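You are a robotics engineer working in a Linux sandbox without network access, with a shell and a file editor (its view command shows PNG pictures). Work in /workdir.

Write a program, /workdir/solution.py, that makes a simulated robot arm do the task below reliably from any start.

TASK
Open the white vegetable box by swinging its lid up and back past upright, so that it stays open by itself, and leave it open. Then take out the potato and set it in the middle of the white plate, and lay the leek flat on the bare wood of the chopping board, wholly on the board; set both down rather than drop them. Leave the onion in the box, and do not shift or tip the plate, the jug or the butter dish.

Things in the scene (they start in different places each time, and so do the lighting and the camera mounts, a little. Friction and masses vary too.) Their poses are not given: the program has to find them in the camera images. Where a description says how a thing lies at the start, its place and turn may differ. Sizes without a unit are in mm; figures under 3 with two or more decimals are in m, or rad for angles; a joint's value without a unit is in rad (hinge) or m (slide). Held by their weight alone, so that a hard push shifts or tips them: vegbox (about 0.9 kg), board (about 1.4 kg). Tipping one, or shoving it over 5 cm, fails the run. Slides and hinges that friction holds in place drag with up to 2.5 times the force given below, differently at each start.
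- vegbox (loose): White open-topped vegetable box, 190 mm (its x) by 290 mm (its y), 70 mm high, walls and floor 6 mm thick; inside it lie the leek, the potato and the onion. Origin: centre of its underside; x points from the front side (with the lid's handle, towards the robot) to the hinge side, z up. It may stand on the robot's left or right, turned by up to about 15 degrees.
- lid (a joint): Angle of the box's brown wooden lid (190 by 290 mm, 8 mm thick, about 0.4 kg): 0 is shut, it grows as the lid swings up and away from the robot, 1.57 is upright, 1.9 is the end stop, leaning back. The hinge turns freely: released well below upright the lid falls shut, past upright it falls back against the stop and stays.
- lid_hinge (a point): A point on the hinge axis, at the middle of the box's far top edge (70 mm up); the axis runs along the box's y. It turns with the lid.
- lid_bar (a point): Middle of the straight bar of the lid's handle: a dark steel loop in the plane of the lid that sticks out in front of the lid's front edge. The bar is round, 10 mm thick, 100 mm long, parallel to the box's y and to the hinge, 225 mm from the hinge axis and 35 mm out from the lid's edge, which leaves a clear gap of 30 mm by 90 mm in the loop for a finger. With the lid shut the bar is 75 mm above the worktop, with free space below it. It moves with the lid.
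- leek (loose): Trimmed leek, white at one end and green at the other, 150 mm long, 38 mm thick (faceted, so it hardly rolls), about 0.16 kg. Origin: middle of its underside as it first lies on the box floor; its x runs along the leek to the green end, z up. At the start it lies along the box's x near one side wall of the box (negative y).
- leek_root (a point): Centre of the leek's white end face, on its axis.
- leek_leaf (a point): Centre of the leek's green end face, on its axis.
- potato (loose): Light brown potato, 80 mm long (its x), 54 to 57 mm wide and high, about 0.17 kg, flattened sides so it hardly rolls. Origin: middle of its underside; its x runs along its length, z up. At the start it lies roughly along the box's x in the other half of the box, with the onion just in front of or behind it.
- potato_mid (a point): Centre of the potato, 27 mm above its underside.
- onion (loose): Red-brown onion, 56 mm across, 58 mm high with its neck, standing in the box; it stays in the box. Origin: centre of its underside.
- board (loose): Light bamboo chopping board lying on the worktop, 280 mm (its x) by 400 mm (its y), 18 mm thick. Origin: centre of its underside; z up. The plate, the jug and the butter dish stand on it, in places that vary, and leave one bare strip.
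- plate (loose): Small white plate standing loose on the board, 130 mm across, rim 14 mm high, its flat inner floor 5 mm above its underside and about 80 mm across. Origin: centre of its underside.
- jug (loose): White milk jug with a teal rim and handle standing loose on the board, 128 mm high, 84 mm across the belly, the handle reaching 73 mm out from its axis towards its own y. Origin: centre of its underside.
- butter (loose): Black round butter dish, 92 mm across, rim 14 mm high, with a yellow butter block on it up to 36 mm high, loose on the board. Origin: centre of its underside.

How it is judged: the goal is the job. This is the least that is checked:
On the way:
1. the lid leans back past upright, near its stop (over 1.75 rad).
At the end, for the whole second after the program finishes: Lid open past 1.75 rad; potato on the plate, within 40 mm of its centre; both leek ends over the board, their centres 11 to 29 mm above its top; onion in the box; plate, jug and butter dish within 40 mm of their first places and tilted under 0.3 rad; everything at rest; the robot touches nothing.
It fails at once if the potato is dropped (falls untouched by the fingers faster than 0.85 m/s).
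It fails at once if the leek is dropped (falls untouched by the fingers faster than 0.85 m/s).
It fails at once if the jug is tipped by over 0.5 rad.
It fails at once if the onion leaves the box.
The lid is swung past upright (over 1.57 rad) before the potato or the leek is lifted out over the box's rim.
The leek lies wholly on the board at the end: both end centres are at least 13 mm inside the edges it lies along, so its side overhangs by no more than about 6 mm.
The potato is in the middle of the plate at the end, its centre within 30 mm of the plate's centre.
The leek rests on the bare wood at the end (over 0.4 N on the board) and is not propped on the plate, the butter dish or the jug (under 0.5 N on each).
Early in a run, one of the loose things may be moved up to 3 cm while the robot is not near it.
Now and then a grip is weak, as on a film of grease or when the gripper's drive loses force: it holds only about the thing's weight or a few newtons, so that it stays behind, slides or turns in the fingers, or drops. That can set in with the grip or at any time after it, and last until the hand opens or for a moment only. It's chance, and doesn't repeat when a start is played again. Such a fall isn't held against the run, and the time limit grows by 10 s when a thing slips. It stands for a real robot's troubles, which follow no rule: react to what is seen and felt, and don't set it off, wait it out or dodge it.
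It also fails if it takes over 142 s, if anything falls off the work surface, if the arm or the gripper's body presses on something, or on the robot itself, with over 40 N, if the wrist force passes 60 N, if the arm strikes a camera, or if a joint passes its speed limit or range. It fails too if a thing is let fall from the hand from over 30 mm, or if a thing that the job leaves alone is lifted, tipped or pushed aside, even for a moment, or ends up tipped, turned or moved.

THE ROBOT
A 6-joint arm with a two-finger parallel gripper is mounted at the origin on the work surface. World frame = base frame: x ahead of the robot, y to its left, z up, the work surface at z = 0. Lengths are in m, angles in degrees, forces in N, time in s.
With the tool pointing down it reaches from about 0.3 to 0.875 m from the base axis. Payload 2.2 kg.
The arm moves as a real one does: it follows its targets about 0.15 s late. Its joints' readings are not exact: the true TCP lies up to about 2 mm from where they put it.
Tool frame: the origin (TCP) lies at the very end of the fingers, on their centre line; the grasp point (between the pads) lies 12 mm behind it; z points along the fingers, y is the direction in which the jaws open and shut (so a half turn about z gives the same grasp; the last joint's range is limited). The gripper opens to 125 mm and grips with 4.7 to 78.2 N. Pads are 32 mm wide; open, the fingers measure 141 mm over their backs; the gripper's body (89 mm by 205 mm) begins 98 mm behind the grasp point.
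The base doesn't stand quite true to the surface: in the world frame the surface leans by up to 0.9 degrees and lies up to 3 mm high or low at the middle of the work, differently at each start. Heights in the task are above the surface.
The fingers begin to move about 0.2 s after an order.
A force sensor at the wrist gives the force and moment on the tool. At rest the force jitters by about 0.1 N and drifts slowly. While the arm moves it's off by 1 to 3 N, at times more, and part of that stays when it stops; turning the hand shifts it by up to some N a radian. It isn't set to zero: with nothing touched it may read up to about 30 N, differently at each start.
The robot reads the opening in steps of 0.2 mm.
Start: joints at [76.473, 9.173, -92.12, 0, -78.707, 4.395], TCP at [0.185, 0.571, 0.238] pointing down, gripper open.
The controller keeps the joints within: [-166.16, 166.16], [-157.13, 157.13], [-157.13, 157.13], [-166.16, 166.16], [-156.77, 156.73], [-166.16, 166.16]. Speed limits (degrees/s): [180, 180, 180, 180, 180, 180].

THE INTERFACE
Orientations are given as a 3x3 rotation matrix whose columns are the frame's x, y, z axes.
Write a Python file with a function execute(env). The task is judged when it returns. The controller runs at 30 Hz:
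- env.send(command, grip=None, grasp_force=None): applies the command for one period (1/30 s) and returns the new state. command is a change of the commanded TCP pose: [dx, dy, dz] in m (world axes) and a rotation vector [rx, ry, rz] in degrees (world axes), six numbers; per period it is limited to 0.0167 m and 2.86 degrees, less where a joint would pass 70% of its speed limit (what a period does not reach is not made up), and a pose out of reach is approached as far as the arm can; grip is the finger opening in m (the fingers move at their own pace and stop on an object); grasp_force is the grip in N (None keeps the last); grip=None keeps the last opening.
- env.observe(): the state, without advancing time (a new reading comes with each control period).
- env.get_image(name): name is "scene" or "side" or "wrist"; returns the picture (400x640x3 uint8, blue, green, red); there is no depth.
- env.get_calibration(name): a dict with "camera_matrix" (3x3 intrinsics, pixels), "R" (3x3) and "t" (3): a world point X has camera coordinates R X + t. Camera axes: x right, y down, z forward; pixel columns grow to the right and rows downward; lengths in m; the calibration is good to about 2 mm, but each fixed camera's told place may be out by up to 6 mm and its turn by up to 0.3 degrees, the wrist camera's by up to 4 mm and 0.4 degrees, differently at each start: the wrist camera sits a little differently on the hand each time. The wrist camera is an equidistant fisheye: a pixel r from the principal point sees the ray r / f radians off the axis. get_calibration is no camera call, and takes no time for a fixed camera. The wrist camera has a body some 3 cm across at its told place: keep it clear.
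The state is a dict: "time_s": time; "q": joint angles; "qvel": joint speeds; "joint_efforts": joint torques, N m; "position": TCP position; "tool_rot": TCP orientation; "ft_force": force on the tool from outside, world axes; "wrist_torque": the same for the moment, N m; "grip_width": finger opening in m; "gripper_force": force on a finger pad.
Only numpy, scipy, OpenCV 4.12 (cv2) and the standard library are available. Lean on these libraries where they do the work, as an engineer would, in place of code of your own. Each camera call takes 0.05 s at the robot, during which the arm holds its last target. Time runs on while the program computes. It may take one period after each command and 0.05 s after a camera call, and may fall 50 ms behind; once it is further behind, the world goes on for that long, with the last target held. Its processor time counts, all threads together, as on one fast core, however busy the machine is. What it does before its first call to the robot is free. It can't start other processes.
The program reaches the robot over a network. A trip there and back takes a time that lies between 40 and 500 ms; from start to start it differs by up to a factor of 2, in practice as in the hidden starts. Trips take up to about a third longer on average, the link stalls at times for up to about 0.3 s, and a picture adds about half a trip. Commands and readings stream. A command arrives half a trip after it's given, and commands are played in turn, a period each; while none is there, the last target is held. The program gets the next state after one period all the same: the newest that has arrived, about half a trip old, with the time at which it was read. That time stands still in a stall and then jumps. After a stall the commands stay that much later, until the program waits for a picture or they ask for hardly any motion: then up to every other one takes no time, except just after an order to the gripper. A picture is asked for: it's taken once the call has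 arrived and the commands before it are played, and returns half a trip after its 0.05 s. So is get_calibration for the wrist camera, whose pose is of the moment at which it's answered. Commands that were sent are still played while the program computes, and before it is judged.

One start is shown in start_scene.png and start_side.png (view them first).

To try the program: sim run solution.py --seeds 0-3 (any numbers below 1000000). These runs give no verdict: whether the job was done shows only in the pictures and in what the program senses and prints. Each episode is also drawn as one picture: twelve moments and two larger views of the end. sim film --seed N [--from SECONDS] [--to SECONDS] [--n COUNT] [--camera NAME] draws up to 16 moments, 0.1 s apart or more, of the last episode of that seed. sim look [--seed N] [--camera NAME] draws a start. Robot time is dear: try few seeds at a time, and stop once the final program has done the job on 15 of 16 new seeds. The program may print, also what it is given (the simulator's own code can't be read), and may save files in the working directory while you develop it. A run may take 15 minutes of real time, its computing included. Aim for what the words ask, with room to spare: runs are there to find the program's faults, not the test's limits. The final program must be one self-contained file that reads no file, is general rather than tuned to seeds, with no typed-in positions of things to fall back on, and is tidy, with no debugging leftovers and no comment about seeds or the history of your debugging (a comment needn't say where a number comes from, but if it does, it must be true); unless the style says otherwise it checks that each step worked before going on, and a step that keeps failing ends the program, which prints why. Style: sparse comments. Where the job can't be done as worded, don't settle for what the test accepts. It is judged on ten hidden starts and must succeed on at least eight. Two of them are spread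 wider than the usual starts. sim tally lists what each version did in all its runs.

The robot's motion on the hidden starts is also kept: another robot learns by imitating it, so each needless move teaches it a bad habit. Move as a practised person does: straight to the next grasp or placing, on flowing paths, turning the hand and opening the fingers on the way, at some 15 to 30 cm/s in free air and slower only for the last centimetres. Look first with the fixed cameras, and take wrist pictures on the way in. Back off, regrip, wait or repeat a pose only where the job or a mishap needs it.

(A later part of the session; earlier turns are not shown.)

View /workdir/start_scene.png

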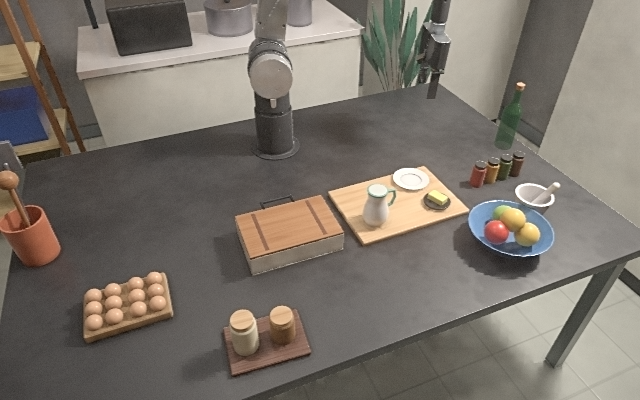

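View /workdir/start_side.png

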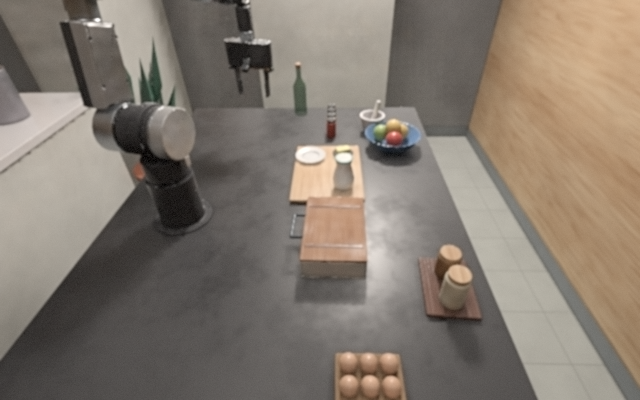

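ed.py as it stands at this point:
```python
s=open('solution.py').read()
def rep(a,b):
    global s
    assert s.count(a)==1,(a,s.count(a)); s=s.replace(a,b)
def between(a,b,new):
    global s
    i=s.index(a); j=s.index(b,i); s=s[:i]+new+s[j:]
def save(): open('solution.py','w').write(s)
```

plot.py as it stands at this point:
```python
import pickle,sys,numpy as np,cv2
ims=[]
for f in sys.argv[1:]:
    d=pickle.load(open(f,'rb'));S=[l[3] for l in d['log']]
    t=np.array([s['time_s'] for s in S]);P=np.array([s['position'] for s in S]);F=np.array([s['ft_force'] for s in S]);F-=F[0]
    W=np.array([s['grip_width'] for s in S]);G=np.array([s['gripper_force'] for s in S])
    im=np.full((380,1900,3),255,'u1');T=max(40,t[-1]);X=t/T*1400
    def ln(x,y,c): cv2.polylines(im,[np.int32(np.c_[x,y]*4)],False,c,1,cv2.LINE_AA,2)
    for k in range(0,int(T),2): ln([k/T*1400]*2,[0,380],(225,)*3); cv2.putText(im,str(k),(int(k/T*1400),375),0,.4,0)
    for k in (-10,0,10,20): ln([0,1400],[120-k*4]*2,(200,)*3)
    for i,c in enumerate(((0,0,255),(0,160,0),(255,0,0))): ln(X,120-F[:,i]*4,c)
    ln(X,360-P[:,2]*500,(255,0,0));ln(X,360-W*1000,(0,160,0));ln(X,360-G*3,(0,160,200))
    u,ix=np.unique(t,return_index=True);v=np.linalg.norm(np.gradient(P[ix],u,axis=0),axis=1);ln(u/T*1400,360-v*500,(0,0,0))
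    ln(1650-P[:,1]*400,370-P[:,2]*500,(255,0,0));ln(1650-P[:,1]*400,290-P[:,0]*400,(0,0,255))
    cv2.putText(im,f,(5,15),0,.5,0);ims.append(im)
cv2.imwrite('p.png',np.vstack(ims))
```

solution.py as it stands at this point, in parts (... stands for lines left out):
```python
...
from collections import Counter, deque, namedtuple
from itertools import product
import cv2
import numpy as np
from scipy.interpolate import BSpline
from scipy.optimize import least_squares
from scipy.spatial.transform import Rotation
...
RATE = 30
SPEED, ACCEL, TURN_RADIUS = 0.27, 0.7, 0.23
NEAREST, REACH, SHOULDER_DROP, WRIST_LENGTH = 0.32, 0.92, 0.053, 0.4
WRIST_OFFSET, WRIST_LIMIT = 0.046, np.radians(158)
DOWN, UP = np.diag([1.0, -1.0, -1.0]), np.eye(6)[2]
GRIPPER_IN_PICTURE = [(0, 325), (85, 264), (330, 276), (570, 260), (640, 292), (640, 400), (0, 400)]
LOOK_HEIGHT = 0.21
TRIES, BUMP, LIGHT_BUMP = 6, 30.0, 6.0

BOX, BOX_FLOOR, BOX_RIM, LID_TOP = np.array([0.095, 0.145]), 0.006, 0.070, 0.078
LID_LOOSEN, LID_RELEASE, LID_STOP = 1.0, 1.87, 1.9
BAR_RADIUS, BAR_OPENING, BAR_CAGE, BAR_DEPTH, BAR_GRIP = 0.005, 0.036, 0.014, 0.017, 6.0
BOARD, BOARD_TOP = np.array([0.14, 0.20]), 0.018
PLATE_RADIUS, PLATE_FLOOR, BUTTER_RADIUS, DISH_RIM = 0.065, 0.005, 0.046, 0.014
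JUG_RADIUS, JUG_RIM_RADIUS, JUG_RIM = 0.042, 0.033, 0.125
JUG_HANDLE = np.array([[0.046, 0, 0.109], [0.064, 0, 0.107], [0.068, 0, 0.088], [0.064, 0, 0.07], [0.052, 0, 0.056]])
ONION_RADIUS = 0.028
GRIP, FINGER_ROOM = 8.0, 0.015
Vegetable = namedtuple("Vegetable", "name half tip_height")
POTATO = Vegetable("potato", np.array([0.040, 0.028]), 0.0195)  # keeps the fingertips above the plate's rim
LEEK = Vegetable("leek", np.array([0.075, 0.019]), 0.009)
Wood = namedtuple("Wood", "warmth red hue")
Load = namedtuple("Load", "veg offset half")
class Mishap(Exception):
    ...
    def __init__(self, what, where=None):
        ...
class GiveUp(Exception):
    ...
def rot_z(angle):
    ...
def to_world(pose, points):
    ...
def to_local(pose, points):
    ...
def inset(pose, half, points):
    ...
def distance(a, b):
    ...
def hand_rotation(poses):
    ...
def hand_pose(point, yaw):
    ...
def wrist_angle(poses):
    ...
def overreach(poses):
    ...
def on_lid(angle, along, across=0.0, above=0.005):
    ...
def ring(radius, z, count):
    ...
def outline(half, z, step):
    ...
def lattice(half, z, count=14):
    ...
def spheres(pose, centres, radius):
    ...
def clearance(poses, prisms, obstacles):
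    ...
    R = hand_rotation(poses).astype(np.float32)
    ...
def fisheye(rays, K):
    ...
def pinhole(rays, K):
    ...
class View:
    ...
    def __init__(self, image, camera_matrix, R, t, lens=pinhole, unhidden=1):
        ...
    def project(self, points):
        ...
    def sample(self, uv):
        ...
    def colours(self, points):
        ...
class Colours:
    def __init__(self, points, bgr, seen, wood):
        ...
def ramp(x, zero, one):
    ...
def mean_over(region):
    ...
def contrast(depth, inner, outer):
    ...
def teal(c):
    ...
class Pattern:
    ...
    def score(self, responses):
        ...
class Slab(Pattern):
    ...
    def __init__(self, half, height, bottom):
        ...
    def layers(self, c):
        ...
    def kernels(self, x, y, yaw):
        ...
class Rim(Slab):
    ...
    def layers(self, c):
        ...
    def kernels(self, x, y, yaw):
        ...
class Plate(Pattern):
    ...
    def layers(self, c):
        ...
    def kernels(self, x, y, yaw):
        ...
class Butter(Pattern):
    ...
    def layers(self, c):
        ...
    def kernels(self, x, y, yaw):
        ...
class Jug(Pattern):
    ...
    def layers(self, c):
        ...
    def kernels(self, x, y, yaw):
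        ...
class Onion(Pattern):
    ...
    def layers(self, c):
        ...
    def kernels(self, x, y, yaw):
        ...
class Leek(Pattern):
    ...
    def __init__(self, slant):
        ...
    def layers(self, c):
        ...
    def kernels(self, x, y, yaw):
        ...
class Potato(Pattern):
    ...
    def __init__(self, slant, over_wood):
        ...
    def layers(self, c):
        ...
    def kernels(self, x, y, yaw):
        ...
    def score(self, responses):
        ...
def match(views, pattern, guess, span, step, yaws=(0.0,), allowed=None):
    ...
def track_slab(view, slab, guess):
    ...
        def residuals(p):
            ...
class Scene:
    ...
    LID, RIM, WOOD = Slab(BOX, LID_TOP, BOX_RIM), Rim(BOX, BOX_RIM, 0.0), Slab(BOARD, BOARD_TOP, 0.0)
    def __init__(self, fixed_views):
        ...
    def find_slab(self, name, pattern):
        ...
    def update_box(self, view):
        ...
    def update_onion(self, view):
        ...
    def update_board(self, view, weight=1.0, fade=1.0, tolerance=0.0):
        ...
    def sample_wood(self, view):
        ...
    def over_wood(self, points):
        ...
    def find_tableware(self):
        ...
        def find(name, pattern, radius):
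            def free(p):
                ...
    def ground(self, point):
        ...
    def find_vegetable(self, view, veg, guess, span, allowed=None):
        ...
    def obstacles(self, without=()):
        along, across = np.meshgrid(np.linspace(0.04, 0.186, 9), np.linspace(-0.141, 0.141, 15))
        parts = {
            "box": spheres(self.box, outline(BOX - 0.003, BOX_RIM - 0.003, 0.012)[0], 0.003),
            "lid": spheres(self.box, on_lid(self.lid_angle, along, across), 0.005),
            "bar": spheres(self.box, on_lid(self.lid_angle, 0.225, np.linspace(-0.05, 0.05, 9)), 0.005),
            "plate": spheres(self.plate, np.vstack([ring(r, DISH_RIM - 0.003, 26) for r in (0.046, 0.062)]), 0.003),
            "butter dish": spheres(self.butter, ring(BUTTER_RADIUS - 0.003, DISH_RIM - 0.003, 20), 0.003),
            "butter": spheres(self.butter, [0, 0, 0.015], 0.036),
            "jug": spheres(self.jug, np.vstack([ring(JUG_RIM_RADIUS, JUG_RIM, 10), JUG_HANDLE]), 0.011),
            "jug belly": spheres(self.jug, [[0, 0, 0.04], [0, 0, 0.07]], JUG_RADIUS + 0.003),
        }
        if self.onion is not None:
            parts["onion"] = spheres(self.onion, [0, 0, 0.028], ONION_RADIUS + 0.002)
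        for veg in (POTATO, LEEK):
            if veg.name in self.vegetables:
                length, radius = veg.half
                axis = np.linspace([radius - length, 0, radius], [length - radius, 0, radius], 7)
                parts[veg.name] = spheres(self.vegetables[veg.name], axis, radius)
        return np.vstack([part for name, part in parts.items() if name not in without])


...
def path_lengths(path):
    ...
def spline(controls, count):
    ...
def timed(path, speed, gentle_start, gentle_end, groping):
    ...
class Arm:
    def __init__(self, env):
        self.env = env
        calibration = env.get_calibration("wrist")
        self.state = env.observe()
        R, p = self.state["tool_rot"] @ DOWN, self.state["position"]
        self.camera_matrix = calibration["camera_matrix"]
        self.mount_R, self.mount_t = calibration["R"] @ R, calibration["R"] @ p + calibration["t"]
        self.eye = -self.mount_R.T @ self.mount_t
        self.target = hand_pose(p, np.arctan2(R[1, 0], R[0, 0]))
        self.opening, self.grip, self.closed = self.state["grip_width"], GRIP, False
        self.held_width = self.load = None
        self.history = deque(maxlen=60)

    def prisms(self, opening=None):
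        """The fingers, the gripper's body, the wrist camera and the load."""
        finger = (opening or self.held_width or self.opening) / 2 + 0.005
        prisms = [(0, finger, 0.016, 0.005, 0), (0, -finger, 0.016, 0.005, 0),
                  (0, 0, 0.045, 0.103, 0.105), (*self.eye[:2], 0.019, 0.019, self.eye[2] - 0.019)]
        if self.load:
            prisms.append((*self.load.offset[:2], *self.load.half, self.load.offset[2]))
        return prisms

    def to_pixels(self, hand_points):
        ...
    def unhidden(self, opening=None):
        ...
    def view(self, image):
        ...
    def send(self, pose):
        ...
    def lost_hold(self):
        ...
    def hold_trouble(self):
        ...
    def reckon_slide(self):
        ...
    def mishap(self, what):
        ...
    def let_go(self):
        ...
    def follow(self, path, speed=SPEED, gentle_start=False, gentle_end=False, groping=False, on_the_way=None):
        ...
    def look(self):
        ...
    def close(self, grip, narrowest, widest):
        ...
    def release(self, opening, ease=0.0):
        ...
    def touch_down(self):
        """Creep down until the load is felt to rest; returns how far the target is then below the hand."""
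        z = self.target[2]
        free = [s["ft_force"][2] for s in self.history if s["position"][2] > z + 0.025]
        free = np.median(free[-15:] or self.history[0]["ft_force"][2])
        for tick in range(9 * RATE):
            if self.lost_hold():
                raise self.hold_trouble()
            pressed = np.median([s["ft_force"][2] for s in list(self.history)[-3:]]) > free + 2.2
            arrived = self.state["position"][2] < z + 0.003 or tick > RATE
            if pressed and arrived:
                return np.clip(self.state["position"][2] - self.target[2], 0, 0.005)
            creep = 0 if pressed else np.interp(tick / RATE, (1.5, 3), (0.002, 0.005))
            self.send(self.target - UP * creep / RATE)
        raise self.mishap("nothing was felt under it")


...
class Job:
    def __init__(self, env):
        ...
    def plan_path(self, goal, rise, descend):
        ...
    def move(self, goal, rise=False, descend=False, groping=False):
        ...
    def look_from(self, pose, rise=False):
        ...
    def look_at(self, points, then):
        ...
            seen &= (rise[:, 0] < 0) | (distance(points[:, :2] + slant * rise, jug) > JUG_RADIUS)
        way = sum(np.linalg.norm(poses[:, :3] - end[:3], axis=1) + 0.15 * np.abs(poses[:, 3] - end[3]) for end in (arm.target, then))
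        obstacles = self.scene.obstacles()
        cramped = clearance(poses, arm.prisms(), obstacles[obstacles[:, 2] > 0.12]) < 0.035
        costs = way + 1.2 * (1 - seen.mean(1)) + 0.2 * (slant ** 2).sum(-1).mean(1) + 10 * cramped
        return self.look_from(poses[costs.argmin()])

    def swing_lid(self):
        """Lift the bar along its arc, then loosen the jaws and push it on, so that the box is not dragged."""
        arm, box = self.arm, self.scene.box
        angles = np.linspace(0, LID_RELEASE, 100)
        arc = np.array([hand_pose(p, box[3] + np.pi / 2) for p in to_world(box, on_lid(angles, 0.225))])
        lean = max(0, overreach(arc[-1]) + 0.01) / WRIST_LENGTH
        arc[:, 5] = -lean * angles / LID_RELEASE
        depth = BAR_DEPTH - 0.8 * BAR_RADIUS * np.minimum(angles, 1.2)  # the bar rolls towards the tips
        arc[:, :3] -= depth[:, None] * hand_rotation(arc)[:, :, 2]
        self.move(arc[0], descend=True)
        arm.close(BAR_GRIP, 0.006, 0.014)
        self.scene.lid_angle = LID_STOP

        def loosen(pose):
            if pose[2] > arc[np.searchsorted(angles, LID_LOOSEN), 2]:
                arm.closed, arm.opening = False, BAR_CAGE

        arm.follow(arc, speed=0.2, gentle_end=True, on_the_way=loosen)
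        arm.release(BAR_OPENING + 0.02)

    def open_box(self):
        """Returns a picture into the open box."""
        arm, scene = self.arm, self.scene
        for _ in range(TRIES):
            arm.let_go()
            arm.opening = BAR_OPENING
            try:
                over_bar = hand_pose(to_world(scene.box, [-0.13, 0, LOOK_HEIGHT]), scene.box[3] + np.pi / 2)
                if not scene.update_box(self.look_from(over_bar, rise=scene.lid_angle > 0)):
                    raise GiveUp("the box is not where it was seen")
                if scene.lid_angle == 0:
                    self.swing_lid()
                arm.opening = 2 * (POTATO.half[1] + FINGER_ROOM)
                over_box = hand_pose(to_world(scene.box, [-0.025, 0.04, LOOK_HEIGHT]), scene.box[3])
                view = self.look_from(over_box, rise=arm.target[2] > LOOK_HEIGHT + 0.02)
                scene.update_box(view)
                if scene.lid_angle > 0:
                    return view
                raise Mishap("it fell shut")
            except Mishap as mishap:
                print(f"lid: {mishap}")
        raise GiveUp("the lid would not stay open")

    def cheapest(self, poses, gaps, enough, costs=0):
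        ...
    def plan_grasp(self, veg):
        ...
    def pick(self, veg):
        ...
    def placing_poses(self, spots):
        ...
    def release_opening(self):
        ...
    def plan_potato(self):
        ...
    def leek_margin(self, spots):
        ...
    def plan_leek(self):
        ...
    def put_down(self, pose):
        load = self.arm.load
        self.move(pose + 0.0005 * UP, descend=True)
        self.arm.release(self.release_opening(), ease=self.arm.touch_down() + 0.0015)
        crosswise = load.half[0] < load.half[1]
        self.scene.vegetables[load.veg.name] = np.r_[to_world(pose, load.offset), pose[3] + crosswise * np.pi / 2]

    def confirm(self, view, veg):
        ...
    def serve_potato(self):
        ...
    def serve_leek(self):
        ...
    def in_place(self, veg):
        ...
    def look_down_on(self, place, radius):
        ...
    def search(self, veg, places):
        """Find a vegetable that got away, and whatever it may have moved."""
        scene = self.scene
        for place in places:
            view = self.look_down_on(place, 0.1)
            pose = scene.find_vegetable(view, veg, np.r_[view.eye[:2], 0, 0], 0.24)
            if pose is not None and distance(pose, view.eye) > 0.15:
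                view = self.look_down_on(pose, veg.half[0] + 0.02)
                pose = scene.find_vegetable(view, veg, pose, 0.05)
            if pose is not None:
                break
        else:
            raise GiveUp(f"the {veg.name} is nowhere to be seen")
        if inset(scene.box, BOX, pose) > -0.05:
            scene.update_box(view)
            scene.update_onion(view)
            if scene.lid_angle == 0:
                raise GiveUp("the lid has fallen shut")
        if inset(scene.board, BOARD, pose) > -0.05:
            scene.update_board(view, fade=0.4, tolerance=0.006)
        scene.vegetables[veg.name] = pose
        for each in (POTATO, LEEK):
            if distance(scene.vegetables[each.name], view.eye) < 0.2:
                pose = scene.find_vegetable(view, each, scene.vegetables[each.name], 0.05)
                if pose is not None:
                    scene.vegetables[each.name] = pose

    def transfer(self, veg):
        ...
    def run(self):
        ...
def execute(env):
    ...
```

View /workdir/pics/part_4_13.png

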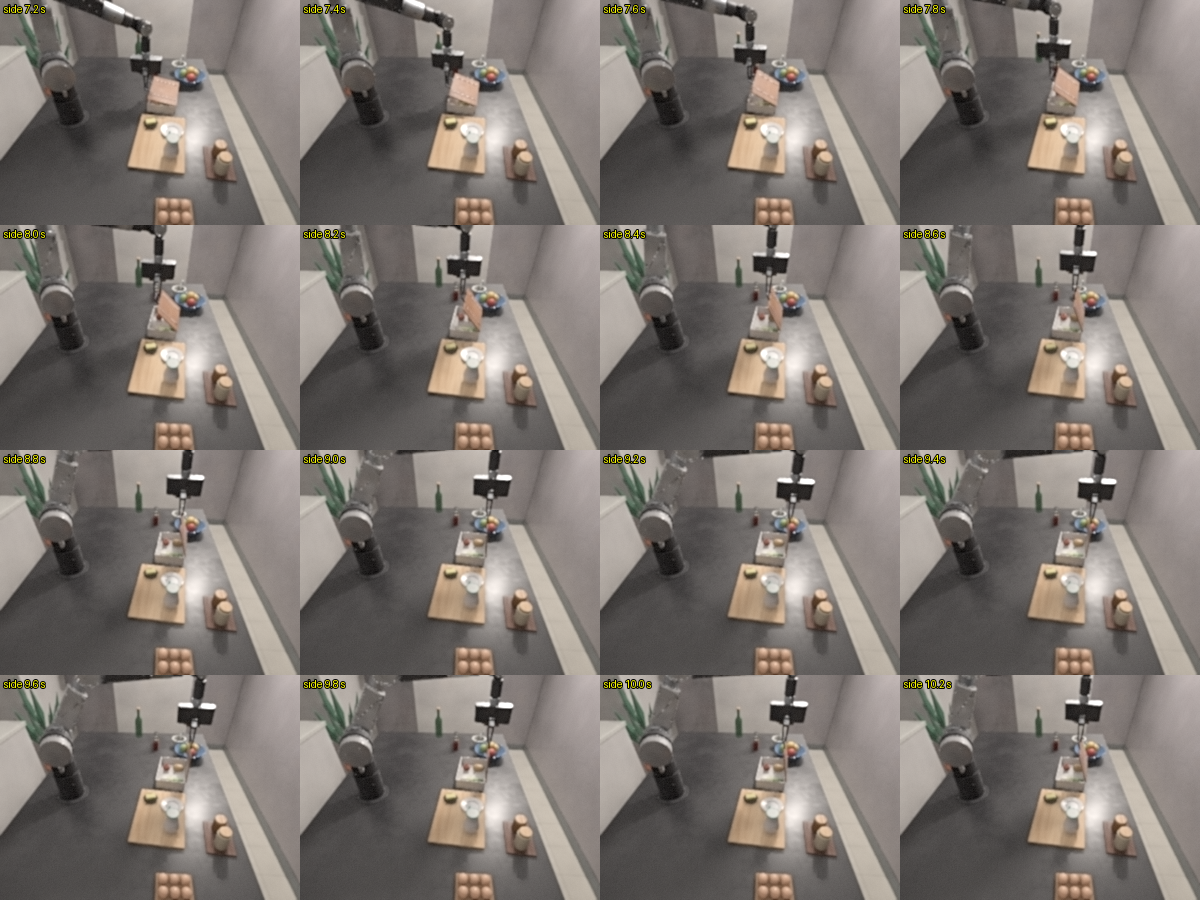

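```bash
cd /workdir; python3 - <<'E'
from ed import *
rep('BAR_RADIUS, BAR_OPENING, BAR_CAGE, BAR_DEPTH, BAR_GRIP = 0.005, 0.036, 0.014, 0.017, 6.0','BAR_OPENING, BAR_CAGE, BAR_DEPTHS, BAR_GRIP = 0.036, 0.013, (0.0245, 0.018), 6.0')
rep('= 1.0, 1.87, 1.9','= 0.85, 1.87, 1.9')
rep('BAR_DEPTH - 0.8 * BAR_RADIUS * np.minimum(angles, 1.2)  # the bar rolls towards the tips','np.interp(angles, (LID_LOOSEN - 0.1, 1.4), BAR_DEPTHS)')
save()
E
cat solution.py rec.py > dev.py; sim run dev.py --seeds 3,14,15,16 | sed 's/array//g;s/np.float64//g' > last.txt; grep -v -e plan_potato -e "\['Slab" last.txt; python3 plot.py $(grep FILE last.txt | awk '{print $2}')
```

View /workdir/p.png

```text
seed 3: ran (37.03 s, 0.35 s of it while the program computed)
  peaks (forces smoothed over 0.04 s; joint_speed as a share of its limit): {'wrist_N': 13.14, 'joint_speed': 0.43}
  printed:
    FILE /workdir/runs/r215974_26111.pkl
      4.2 update_box (([0.4567, 0.2925, 0.    , 0.0442]), 0.0, 'Slab 0.57')
      6.5 close (0.0095, ([-3.1,  1.2,  3. ]), ([0.3268, 0.2868, 0.0505, 1.615 , 0.    , 0.    ]))
     12.7 update_box (([ 0.4579,  0.293 , -0.0025,  0.0364]), 1.9, 'Rim 0.52')
     12.7 find_vegetable ('potato', ([0.4984, 0.359 , 0.0035, 0.    ]), 'd_guess 0.0774', 'Potato 0.81')
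     12.8 find_vegetable ('leek', ([0.4579, 0.215 , 0.0035, 0.    ]), 'd_guess 0.0780', 'Leek 0.86')
     15.2 close (0.054, ([-0.6, -0.5,  0.3]), ([ 0.4984,  0.359 ,  0.023 ,  0.    , -0.06  ,  0.    ]))
     18.5 update_board (([ 0.5692, -0.146 , -0.0034, -0.0707]), ([ 0.066,  0.105, -0.061,  0.086,  0.069, -0.118]), 75)
     22.1 touch_down ((0.0019), ([-1.2,  0.4,  3.6]), ([ 0.5146, -0.0566,  0.0369]), ([ 0.5142, -0.056 ,  0.035 ,  0.0013, -0.0578, -0.0008]))
     24.8 update_board (([ 0.5692, -0.146 , -0.0034, -0.0707]), ([ 0.066,  0.105, -0.061,  0.086,  0.069, -0.118]), 75)
     24.8 find_vegetable ('potato', ([ 0.5157, -0.0575,  0.0196,  0.    ]), 'd_guess 0.0021', 'Potato 0.79')
     24.9 find_vegetable ('leek', ([0.4579, 0.218 , 0.0035, 0.    ]), 'd_guess 0.0030', 'Leek 0.82')
     27.6 close (0.0384, ([-2.3, -0. ,  0.5]), ([0.4579, 0.215 , 0.0125, 0.    , 0.    , 0.    ]))
     27.6 plan_leek (([-0.0264, -0.041 ,  0.027 ]), ([ 0.54  , -0.1851,  0.0236,  0.0611,  0.    ,  0.    ]), 'gap 0.0255 edge 0.0367')
     31.7 touch_down ((0.0025), ([0.5, 2.8, 1.8]), ([ 0.5406, -0.1848,  0.025 ]), ([ 0.54  , -0.1851,  0.0225,  0.0611,  0.    ,  0.    ]))
     34.1 find_vegetable ('leek', ([ 0.54  , -0.1851,  0.0146,  0.0698]), 'd_guess 0.0000', 'Leek 0.87')
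    done: lid open, potato on the plate, leek on the board
seed 14: ran (34.63 s, 0.35 s of it while the program computed)
  peaks (forces smoothed over 0.04 s; joint_speed as a share of its limit): {'wrist_N': 10.92, 'joint_speed': 0.4}
  printed:
    FILE /workdir/runs/r215974_26110.pkl
      4.4 update_box (([ 0.6044,  0.1422, -0.0021,  0.182 ]), 0.0, 'Slab 0.49')
      6.5 close (0.0091, ([-3.1,  0.2,  1.8]), ([0.4766, 0.1186, 0.0484, 1.7528, 0.    , 0.    ]))
     12.6 update_box (([ 0.606 ,  0.1429, -0.0015,  0.1808]), 1.9, 'Rim 0.39')
     12.7 find_vegetable ('potato', ([0.642 , 0.1999, 0.0045, 0.1047]), 'd_guess 0.0674', 'Potato 0.74')
     12.7 find_vegetable ('leek', ([0.621 , 0.0739, 0.0045, 0.192 ]), 'd_guess 0.0706', 'Leek 0.69')
     15.0 close (0.054, ([-0. ,  1.2,  2.8]), ([ 0.642 ,  0.1999,  0.024 ,  0.1047, -0.06  ,  0.    ]))
     18.3 update_board (([ 0.4873, -0.2656, -0.0015,  0.045 ]), ([ 0.063,  0.102, -0.042,  0.025,  0.067, -0.111]), 85)
     20.8 touch_down ((0.001), ([-0.1,  0.5,  4.5]), ([ 0.4438, -0.2437,  0.0408]), ([ 0.4443, -0.2426,  0.0397,  0.2017, -0.0601, -0.0009]))
     23.5 update_board (([ 0.4873, -0.2656, -0.0015,  0.045 ]), ([ 0.062,  0.102, -0.042,  0.025,  0.067, -0.111]), 80)
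     23.5 find_vegetable ('potato', ([ 0.4428, -0.2471,  0.0215,  0.1745]), 'd_guess 0.0047', 'Potato 0.78')
     23.6 find_vegetable ('leek', ([0.6285, 0.0754, 0.0045, 0.2269]), 'd_guess 0.0076', 'Leek 0.60')
     26.2 close (0.038, ([-1.7, -0.5,  0.4]), ([0.621 , 0.0739, 0.0135, 0.192 , 0.    , 0.    ]))
     26.2 plan_leek (([-0.0521,  0.165 ,  0.027 ]), ([ 0.4277, -0.1031,  0.0255,  0.045 ,  0.    ,  0.    ]), 'gap 0.0134 edge 0.0129')
     29.9 touch_down ((0.0012), ([-0.5,  1.3,  3.4]), ([ 0.4282, -0.1027,  0.0252]), ([ 0.4277, -0.1031,  0.024 ,  0.045 ,  0.    ,  0.    ]))
     32.1 find_vegetable ('leek', ([ 0.4277, -0.1031,  0.0165,  0.0349]), 'd_guess 0.0000', 'Leek 0.87')
    done: lid open, potato on the plate, leek on the board
seed 15: ran (41.66 s, 0.47 s of it while the program computed)
  peaks (forces smoothed over 0.04 s; joint_speed as a share of its limit): {'wrist_N': 13.17, 'joint_speed': 0.39}
  printed:
    FILE /workdir/runs/r215973_26112.pkl
      6.0 update_box (([ 0.5081, -0.2149, -0.0049, -0.2293]), 0.0, 'Slab 0.57')
      8.3 close (0.0091, ([ 2. ,  0.1, -0.6]), ([ 0.3815, -0.1854,  0.0456,  1.3415,  0.    ,  0.    ]))
     14.6 update_box (([ 0.5096, -0.2084, -0.0063, -0.2396]), 1.9, 'Rim 0.44')
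     14.7 find_vegetable ('potato', ([ 0.4811, -0.1454, -0.0003,  2.8449]), 'd_guess 0.0691', 'Potato 0.79')
     14.8 find_vegetable ('leek', ([ 0.5021, -0.2789, -0.0003,  6.0563]), 'd_guess 0.0709', 'Leek 0.84')
     17.1 close (0.0542, ([ 0.4, -1.5, -0.2]), ([ 0.4811, -0.1454,  0.0192, -0.2967,  0.    ,  0.    ]))
     20.5 update_board (([ 0.4414,  0.2562,  0.0008, -0.034 ]), ([-0.066,  0.111,  0.058,  0.054,  0.067, -0.113]), 80)
     24.7 touch_down ((0.0023), ([-1. ,  0.1,  2.6]), ([0.5013, 0.3085, 0.0403]), ([ 0.5014,  0.3082,  0.038 , -0.3013,  0.0029,  0.001 ]))
     27.6 update_board (([ 0.4414,  0.2562,  0.0008, -0.034 ]), ([-0.066,  0.111,  0.058,  0.054,  0.067, -0.115]), 80)
     27.7 find_vegetable ('potato', ([0.5074, 0.3142, 0.0238, 2.81  ]), 'd_guess 0.0085', 'Potato 0.79')
     27.7 find_vegetable ('leek', ([ 0.5051, -0.2819, -0.0003,  6.0563]), 'd_guess 0.0042', 'Leek 0.77')
     31.1 close (0.038, ([0.4, 0.1, 2. ]), ([ 0.5021, -0.2789,  0.0087, -0.2269,  0.    ,  0.    ]))
     31.1 plan_leek (([-0.0421, -0.087 ,  0.027 ]), ([0.3963, 0.1707, 0.0278, 0.6864, 0.    , 0.    ]), 'gap 0.0264 edge 0.0290')
     36.5 touch_down ((0.002), ([-0.6, -0.3,  4.5]), ([0.3967, 0.1703, 0.026 ]), ([0.3963, 0.1707, 0.024 , 0.6864, 0.    , 0.    ]))
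     38.8 find_vegetable ('leek', ([0.3933, 0.1722, 0.0188, 0.6807]), 'd_guess 0.0034', 'Leek 0.88')
    done: lid open, potato on the plate, leek on the board
seed 16: ran (39.03 s, 0.37 s of it while the program computed)
  peaks (forces smoothed over 0.04 s; joint_speed as a share of its limit): {'wrist_N': 9.97, 'joint_speed': 0.42}
  printed:
    FILE /workdir/runs/r215973_26113.pkl
      4.9 update_box (([ 0.5765,  0.168 ,  0.0017, -0.0742]), 0.0, 'Slab 0.48')
      7.1 close (0.0091, ([-3.8,  0.5,  2.5]), ([0.4469, 0.1776, 0.0522, 1.4966, 0.    , 0.    ]))
     13.4 update_box (([ 0.5738,  0.1693,  0.0005, -0.0756]), 1.9, 'Rim 0.39')
     13.4 find_vegetable ('potato', ([ 0.6233,  0.2368,  0.0065, -0.0698]), 'd_guess 0.0837', 'Potato 0.77')
     13.4 find_vegetable ('leek', ([ 0.5738,  0.0868,  0.0065, -0.1396]), 'd_guess 0.0825', 'Leek 0.83')
     15.9 close (0.0548, ([0.7, 0.5, 2.6]), ([ 0.6233,  0.2368,  0.026 , -0.0698, -0.06  ,  0.    ]))
     19.2 update_board (([ 0.4679, -0.2281,  0.0035,  0.072 ]), ([ 0.063,  0.116,  0.067, -0.045, -0.065,  0.105]), 100)
     22.9 touch_down ((0.0015), ([-0.9,  0.3,  2.6]), ([ 0.5379, -0.2686,  0.0449]), ([ 0.5379, -0.2681,  0.0434, -0.7477, -0.0577, -0.0007]))
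     25.9 update_board (([ 0.4679, -0.2281,  0.0035,  0.072 ]), ([ 0.064,  0.118,  0.067, -0.045, -0.065,  0.105]), 100)
     25.9 find_vegetable ('potato', ([ 0.5379, -0.2726,  0.0265,  2.426 ]), 'd_guess 0.0045', 'Potato 0.81')
     25.9 find_vegetable ('leek', ([ 0.5753,  0.0883,  0.0065, -0.1047]), 'd_guess 0.0021', 'Leek 0.79')
     28.9 close (0.038, ([-2. , -1.2, -0.5]), ([ 0.5738,  0.0868,  0.0155, -0.1396,  0.    ,  0.    ]))
     28.9 plan_leek (([-0.0364, -0.136 ,  0.027 ]), ([ 0.4413, -0.3663,  0.0305, -0.1248,  0.    ,  0.    ]), 'gap 0.0269 edge 0.0263')
     33.7 touch_down ((0.0012), ([-2. ,  1.3,  3.5]), ([ 0.4416, -0.3659,  0.0303]), ([ 0.4413, -0.3663,  0.0291, -0.1248,  0.    ,  0.    ]))
     36.1 find_vegetable ('leek', ([ 0.4413, -0.3663,  0.0215, -0.1047]), 'd_guess 0.0000', 'Leek 0.87')
    done: lid open, potato on the plate, leek on the board
seed 3 drawn, picture: /workdir/pics/film_44_3.png
seed 14 drawn, picture: /workdir/pics/film_44_14.png
seed 15 drawn, picture: /workdir/pics/film_44_15.png
seed 16 drawn, picture: /workdir/pics/film_44_16.png
4 run
```

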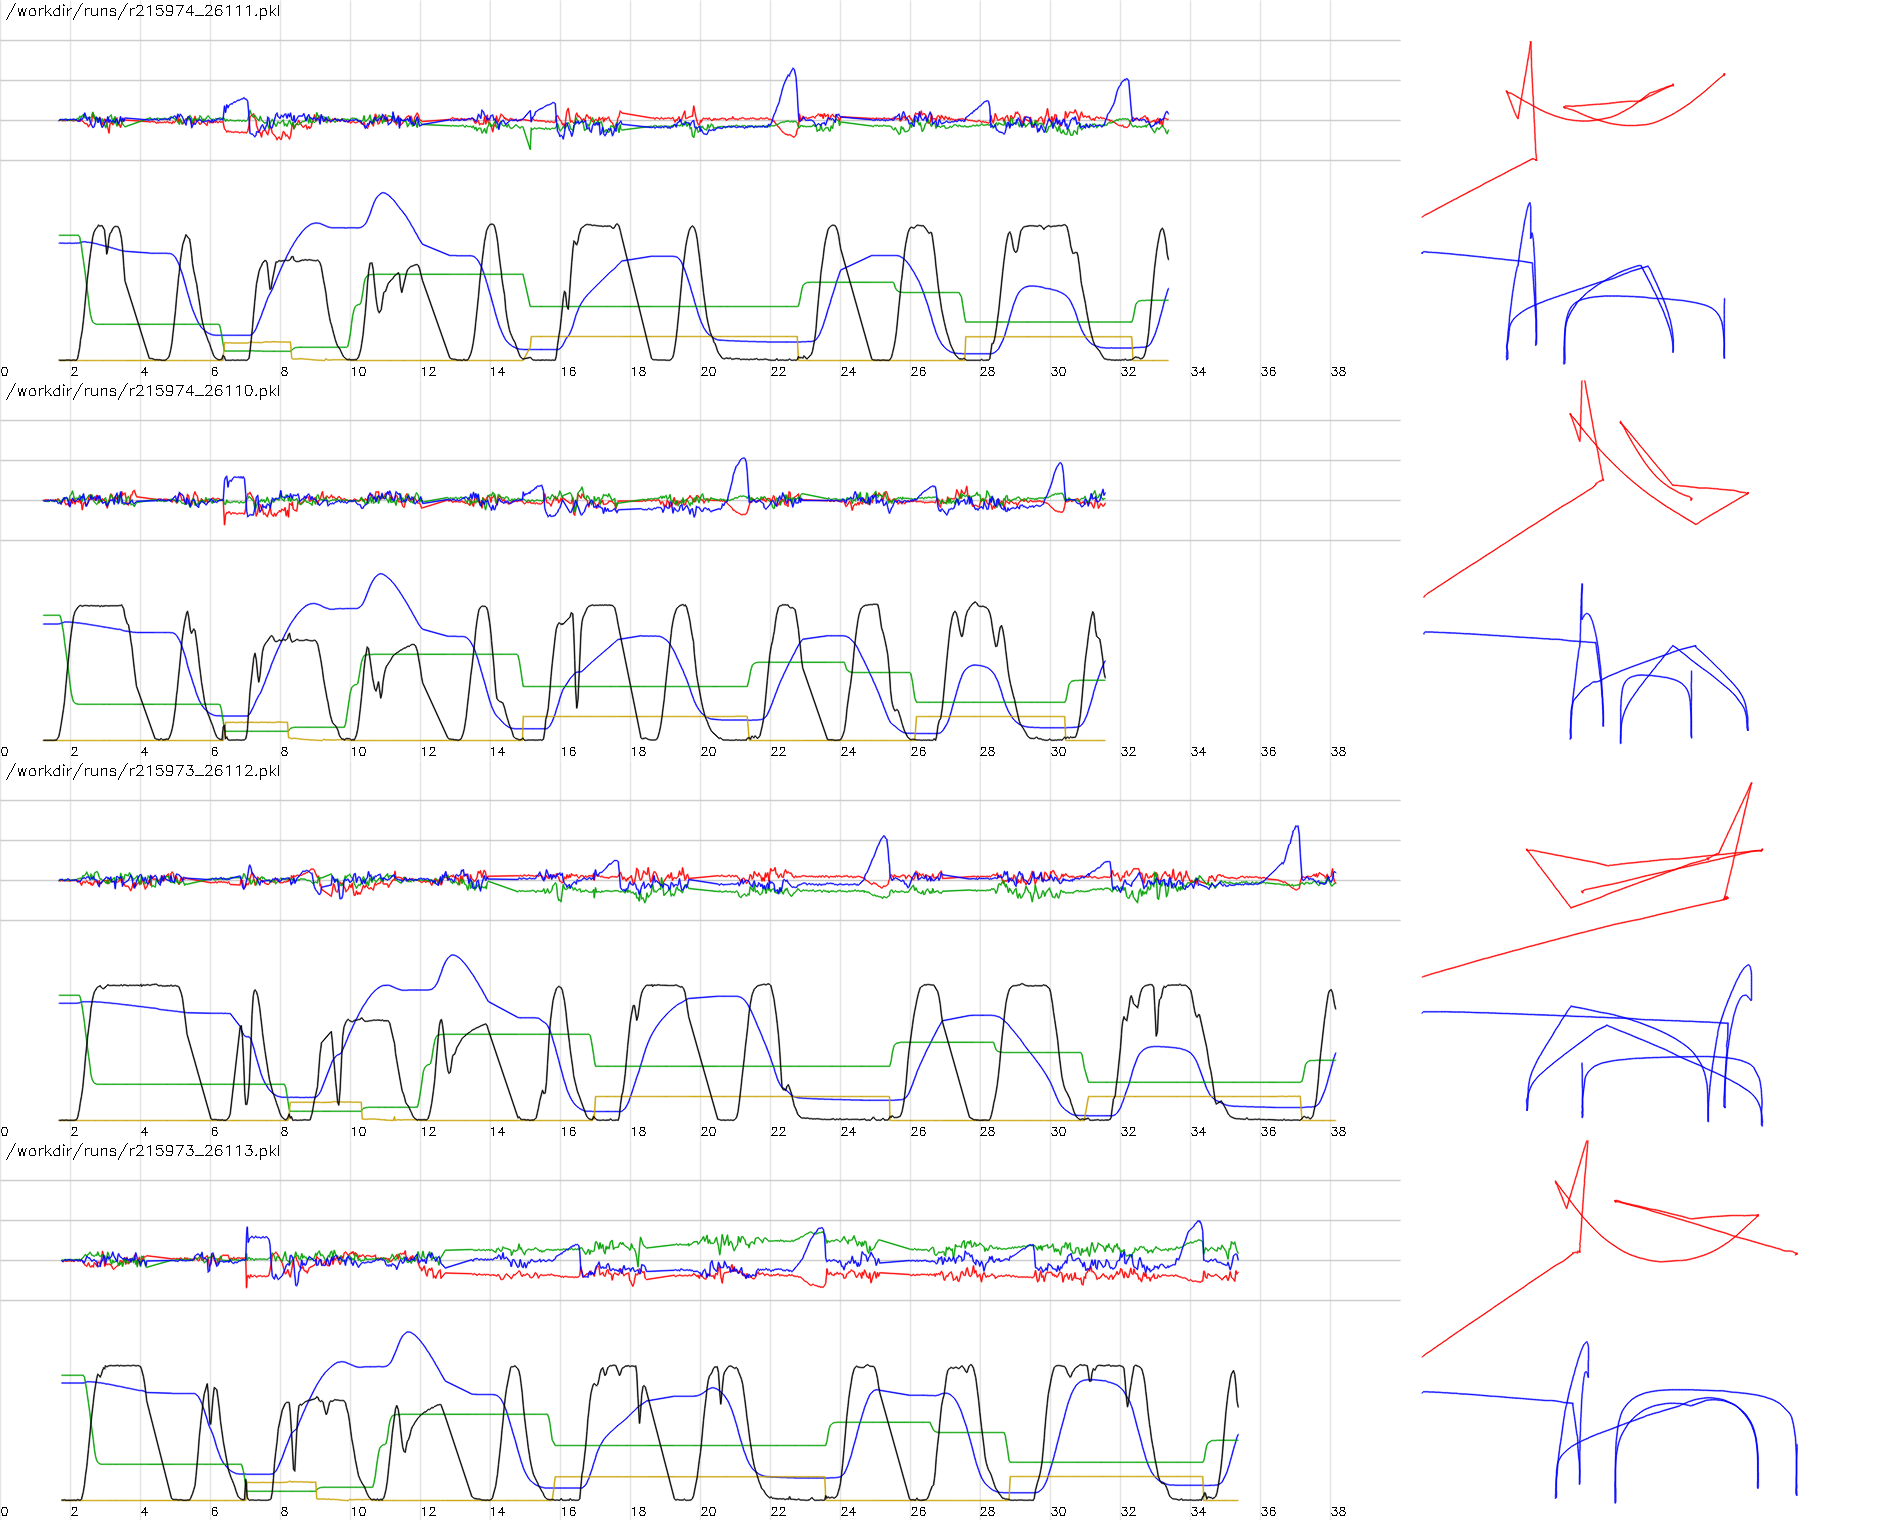

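```bash
cd /workdir; python3 - <<'E'
from ed import *
rep('''    def swing_lid(self):''','''    def over_bar(self):
        pose = hand_pose(to_world(self.scene.box, [-0.13, 0, LOOK_HEIGHT]), self.scene.box[3] + np.pi / 2)
        if abs(wrist_angle(pose)) > WRIST_LIMIT - 0.1:
            pose[3] -= np.pi
        return pose

    def swing_lid(self):''')
rep('''        arc = np.array([hand_pose(p, box[3] + np.pi / 2) for p in to_world(box, on_lid(angles, 0.225))])''','''        side = np.sign(arm.target[3] - box[3])
        arc = np.array([hand_pose(p, box[3] + side * np.pi / 2) for p in to_world(box, on_lid(angles, BAR_REACH))])''')
rep('arc[:, 5] = -lean *','arc[:, 5] = -side * lean *')
rep('on_lid(self.lid_angle, 0.225,','on_lid(self.lid_angle, BAR_REACH,')
rep('''                over_bar = hand_pose(to_world(scene.box, [-0.13, 0, LOOK_HEIGHT]), scene.box[3] + np.pi / 2)
''','')
rep('self.look_from(over_bar,','self.look_from(self.over_bar(),')
rep('[-0.13, 0, LOOK_HEIGHT]','[BOX[0] - BAR_REACH, 0, LOOK_HEIGHT]')
rep('BAR_OPENING, BAR_CAGE, BAR_DEPTHS, BAR_GRIP = 0.036,','BAR_REACH, BAR_OPENING, BAR_CAGE, BAR_DEPTHS, BAR_GRIP = 0.225, 0.036,')
rep('self.move(pose + 0.0005 * UP, descend=True)','self.move(pose, descend=True)')
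rep('(1.5, 3), (0.002, 0.005)','(1.2, 3), (0.0022, 0.005)')
rep('''        if inset(scene.box, BOX, pose) > -0.05:''','''        if inset(scene.box, BOX, pose) > -0.05 and to_local(scene.box, view.eye)[0] < BOX[0] + 0.04:''')
save()
E
cat > dry.py <<'E'
import solution as S, numpy as np, pickle, glob, time, traceback
from solution import *
np.set_printoptions(precision=3,suppress=True,linewidth=200)
d=pickle.load(open(sorted(glob.glob('runs/r2159*'))[0],'rb')); cal=[x for x in d['cals'] if x[0]=='wrist'][0]
class E:
    def get_calibration(s,n): return cal[1]
    def observe(s): return cal[2]
LAY=[[-.067,.118,-.031,-.08,.066,.111],[-.087,.136,.004,-.013,.063,.122],[.067,-.101,-.052,-.008,.07,.112],[.066,.105,-.061,.086,.069,-.118],[-.073,.113,.069,.104,.062,-.104],[.07,-.103,.066,.113,-.069,.118],[.063,.102,-.042,.025,.067,-.111],[.063,.116,.067,-.045,-.065,.105],[.05,.142,.055,-.002,-.074,.132],[.071,-.112,-.058,.036,.064,.109],[.071,-.103,.061,.07,-.069,.109],[.063,-.106,-.079,.084,.065,.108]]
def trial(k):
    r=np.random.default_rng(k); U=r.uniform
    sc=Scene.__new__(Scene); side=r.choice([-1,1])
    while True:
        sc.box=np.array([U(.4,.66),side*U(.1,.4),0,U(-.4,.4)]); sc.board=np.array([U(.4,.68),-side*U(.1,.38),0,U(-.15,.15)])
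        if inset(sc.board,BOARD,to_world(sc.box,outline(BOX,0,.02)[0])).max()<-.02: break
    L=np.reshape(LAY[r.integers(len(LAY))],(3,2))+U(-.006,.006,(3,2))
    sc.jug,sc.plate,sc.butter=[np.r_[to_world(sc.board,[*l,.018]),sc.board[3]+1.57+U(-.3,.3)] for l in L]
    sc.lid_angle=0.;sc.onion=None;sc.vegetables={};sc.views=[]
    f=r.choice([-1,1]); T={'potato':np.r_[to_world(sc.box,[f*U(.035,.048),U(.045,.075),.006]),sc.box[3]+U(-.25,.25)],'leek':np.r_[to_world(sc.box,[U(-.01,.01),U(-.09,-.065),.006]),sc.box[3]+U(-.07,.07)]}
    on=np.r_[to_world(sc.box,[-f*.042,U(.04,.07),.006]),0]
    sc.update_box=lambda v:True; sc.update_board=lambda *a,**k:None; sc.update_onion=lambda v:setattr(sc,'onion',on)
    sc.find_vegetable=lambda v,veg,g,*a: sc.vegetables.get(veg.name,T[veg.name])
    j=Job.__new__(Job); j.scene=sc; a=j.arm=Arm(E()); st=dict(gap=1,q6=0,rmin=1,over=-1,t=0,step=0,turn=0,g=[])
    def follow(path,speed=SPEED,gentle_start=False,gentle_end=False,groping=False,on_the_way=None):
        P=timed(path,speed,gentle_start,gentle_end,groping); st['t']+=len(P)/30
        assert np.abs(P[0]-a.target).max()<1e-3 and np.abs(P[-1]-path[-1]).max()<1e-6
        W=P.copy(); W[:,:3]+=.4*(hand_rotation(P)[:,:,2]-[0,0,1])
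        st['q6']=max(st['q6'],np.degrees(np.abs(wrist_angle(P)).max())); st['rmin']=min(st['rmin'],np.hypot(*W.T[:2]).min()); st['over']=max(st['over'],overreach(W).max())
        st['step']=max(st['step'],np.linalg.norm(np.diff(P[:,:3],axis=0),axis=1).max()); st['turn']=max(st['turn'],np.degrees(np.linalg.norm(np.diff(P[:,3:],axis=0),axis=1).max()))
        if not on_the_way: st['g'].append(round(1000*clearance(P,a.prisms(),sc.obstacles(['plate'] if a.load and a.load.veg is POTATO else [])).min()))
        if groping: st['grope']=1
        a.target=P[-1].copy()
    a.follow=follow; a.look=lambda:None; a.touch_down=lambda:0; a.send=lambda p:None
    a.close=lambda g,lo,hi:setattr(a,'held_width',(lo+hi)/2)
    try: j.run()
    except Exception as e: st['err']=repr(e)
    return sc,st
bad=0;A=[]
for k in range(200):
    sc,st=trial(k); A.append([st[x] for x in('q6','rmin','over','t','step','turn')])
    if 'err' in st or st['q6']>160 or st['over']>.005 or st['rmin']<.26 or min(st['g'])<-1 or 'grope' in st: print(k,sc.box,sc.board,{k:np.round(v,3) if k not in('err',) else v for k,v in st.items() if k not in('gap','step','turn')})
print(np.min(A,0),np.max(A,0))
E
time python3 dry.py
```

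```text
12 [0.43  0.369 0.    0.287] [ 0.401 -0.252  0.    -0.118] {'q6': np.float64(67.55), 'rmin': np.float64(0.329), 'over': np.float64(-0.109), 't': np.float64(22.5), 'g': array([130,   6,  32,  15,  -3,  34,  11,  15,  11,  11])}
15 [0.49  0.237 0.    0.381] [ 0.619 -0.336  0.     0.017] {'q6': np.float64(83.211), 'rmin': np.float64(0.415), 'over': np.float64(-0.12), 't': np.float64(23.7), 'g': array([130,   6,  32,  15,  -2,  28,  11,  15,  10,  11])}
37 [ 0.417 -0.155  0.    -0.313] [ 0.638  0.296  0.    -0.077] {'q6': np.float64(87.476), 'rmin': np.float64(0.277), 'over': np.float64(-0.144), 't': np.float64(23.333), 'g': array([130,   6,  32,  14,  -4,  27,   9,   5,  10,  11])}
39 [ 0.54   0.141  0.    -0.155] [ 0.562 -0.322  0.    -0.105] {'q6': np.float64(75.346), 'rmin': np.float64(0.438), 'over': np.float64(-0.116), 't': np.float64(21.9), 'g': array([130,   6,  32,  15,  -3,  25,  11,  10,   7,  11])}
43 [ 0.469  0.226  0.    -0.039] [ 0.667 -0.35   0.    -0.066] {'q6': np.float64(64.749), 'rmin': np.float64(0.41), 'over': np.float64(-0.092), 't': np.float64(24.2), 'g': array([130,   6,  32,   9,  -3,  36,  10,  15,   6,  11])}
44 [0.467 0.222 0.    0.375] [ 0.445 -0.34   0.    -0.101] {'q6': np.float64(83.198), 'rmin': np.float64(0.314), 'over': np.float64(-0.144), 't': np.float64(24.7), 'g': array([130,   6,  32,  15,  -2,  27,  10,  15,   7,  11])}
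61 [ 0.601 -0.301  0.     0.167] [0.521 0.379 0.    0.149] {'q6': np.float64(129.337), 'rmin': np.float64(0.35), 'over': np.float64(-0.028), 't': np.float64(27.2), 'g': array([130,   6,  32,  15,  -2,  34,  11,  15,   5,  11])}
83 [ 0.412  0.289  0.    -0.154] [ 0.496 -0.169  0.     0.116] {'q6': np.float64(54.143), 'rmin': np.float64(0.317), 'over': np.float64(-0.185), 't': np.float64(21.133), 'g': array([130,   6,  32,  15,  -2,  38,   9,   9,   8,  11])}
106 [ 0.411  0.137  0.    -0.029] [ 0.67  -0.139  0.    -0.052] {'q6': np.float64(86.019), 'rmin': np.float64(0.314), 'over': np.float64(-0.213), 't': np.float64(22.667), 'g': array([130,   6,  32,  15,   7,  -7,  -6,  11,   5,  11])}
139 [ 0.46  -0.361  0.     0.207] [ 0.422  0.135  0.    -0.11 ] {'q6': np.float64(146.085), 'rmin': np.float64(0.306), 'over': np.float64(-0.126), 't': np.float64(26.033), 'g': array([128,   6,  32,  15,  -3,  34,   9,   5,   8,  11])}
147 [ 0.603 -0.29   0.     0.04 ] [ 0.617  0.179  0.    -0.12 ] {'q6': np.float64(119.509), 'rmin': np.float64(0.355), 'over': np.float64(-0.022), 't': np.float64(25.233), 'g': array([130,   6,  32,  15,  -3,  41,   9,  14,  10,  11])}
151 [0.494 0.313 0.    0.152] [ 0.532 -0.234  0.    -0.148] {'q6': np.float64(67.934), 'rmin': np.float64(0.468), 'over': np.float64(-0.093), 't': np.float64(21.7), 'g': array([130,   6,  32,  14,  -2,  31,  11,   9,   9,  11])}
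159 [ 0.55   0.208  0.    -0.168] [ 0.677 -0.207  0.     0.15 ] {'q6': np.float64(62.589), 'rmin': np.float64(0.477), 'over': np.float64(-0.096), 't': np.float64(20.733), 'g': array([130,   6,  32,  15,  -2,  45,  10,  15,   6,  11])}
161 [0.463 0.238 0.    0.031] [ 0.667 -0.285  0.     0.128] {'q6': np.float64(66.737), 'rmin': np.float64(0.407), 'over': np.float64(-0.15), 't': np.float64(22.033), 'g': array([130,   6,  32,  14,  -2,  48,  11,  15,  13,  11])}
168 [ 0.41  -0.345  0.     0.245] [ 0.569  0.197  0.    -0.122] {'q6': np.float64(151.456), 'rmin': np.float64(0.287), 'over': np.float64(-0.174), 't': np.float64(25.9), 'g': array([130,   6,  32,   9,  -2,  32,  11,  15,   4,  11])}
171 [ 0.597  0.263  0.    -0.183] [ 0.63  -0.254  0.    -0.032] {'q6': np.float64(59.224), 'rmin': np.float64(0.525), 'over': np.float64(-0.043), 't': np.float64(23.833), 'g': array([130,   6,  32,  10,  -4,  32,  10,  15,   5,  11])}
[52.4    0.273 -0.243 20.333  0.009  2.242] [151.516   0.576   0.002  27.467   0.009   2.242]

real	0m27.835s
user	0m28.007s
sys	0m0.262s
```

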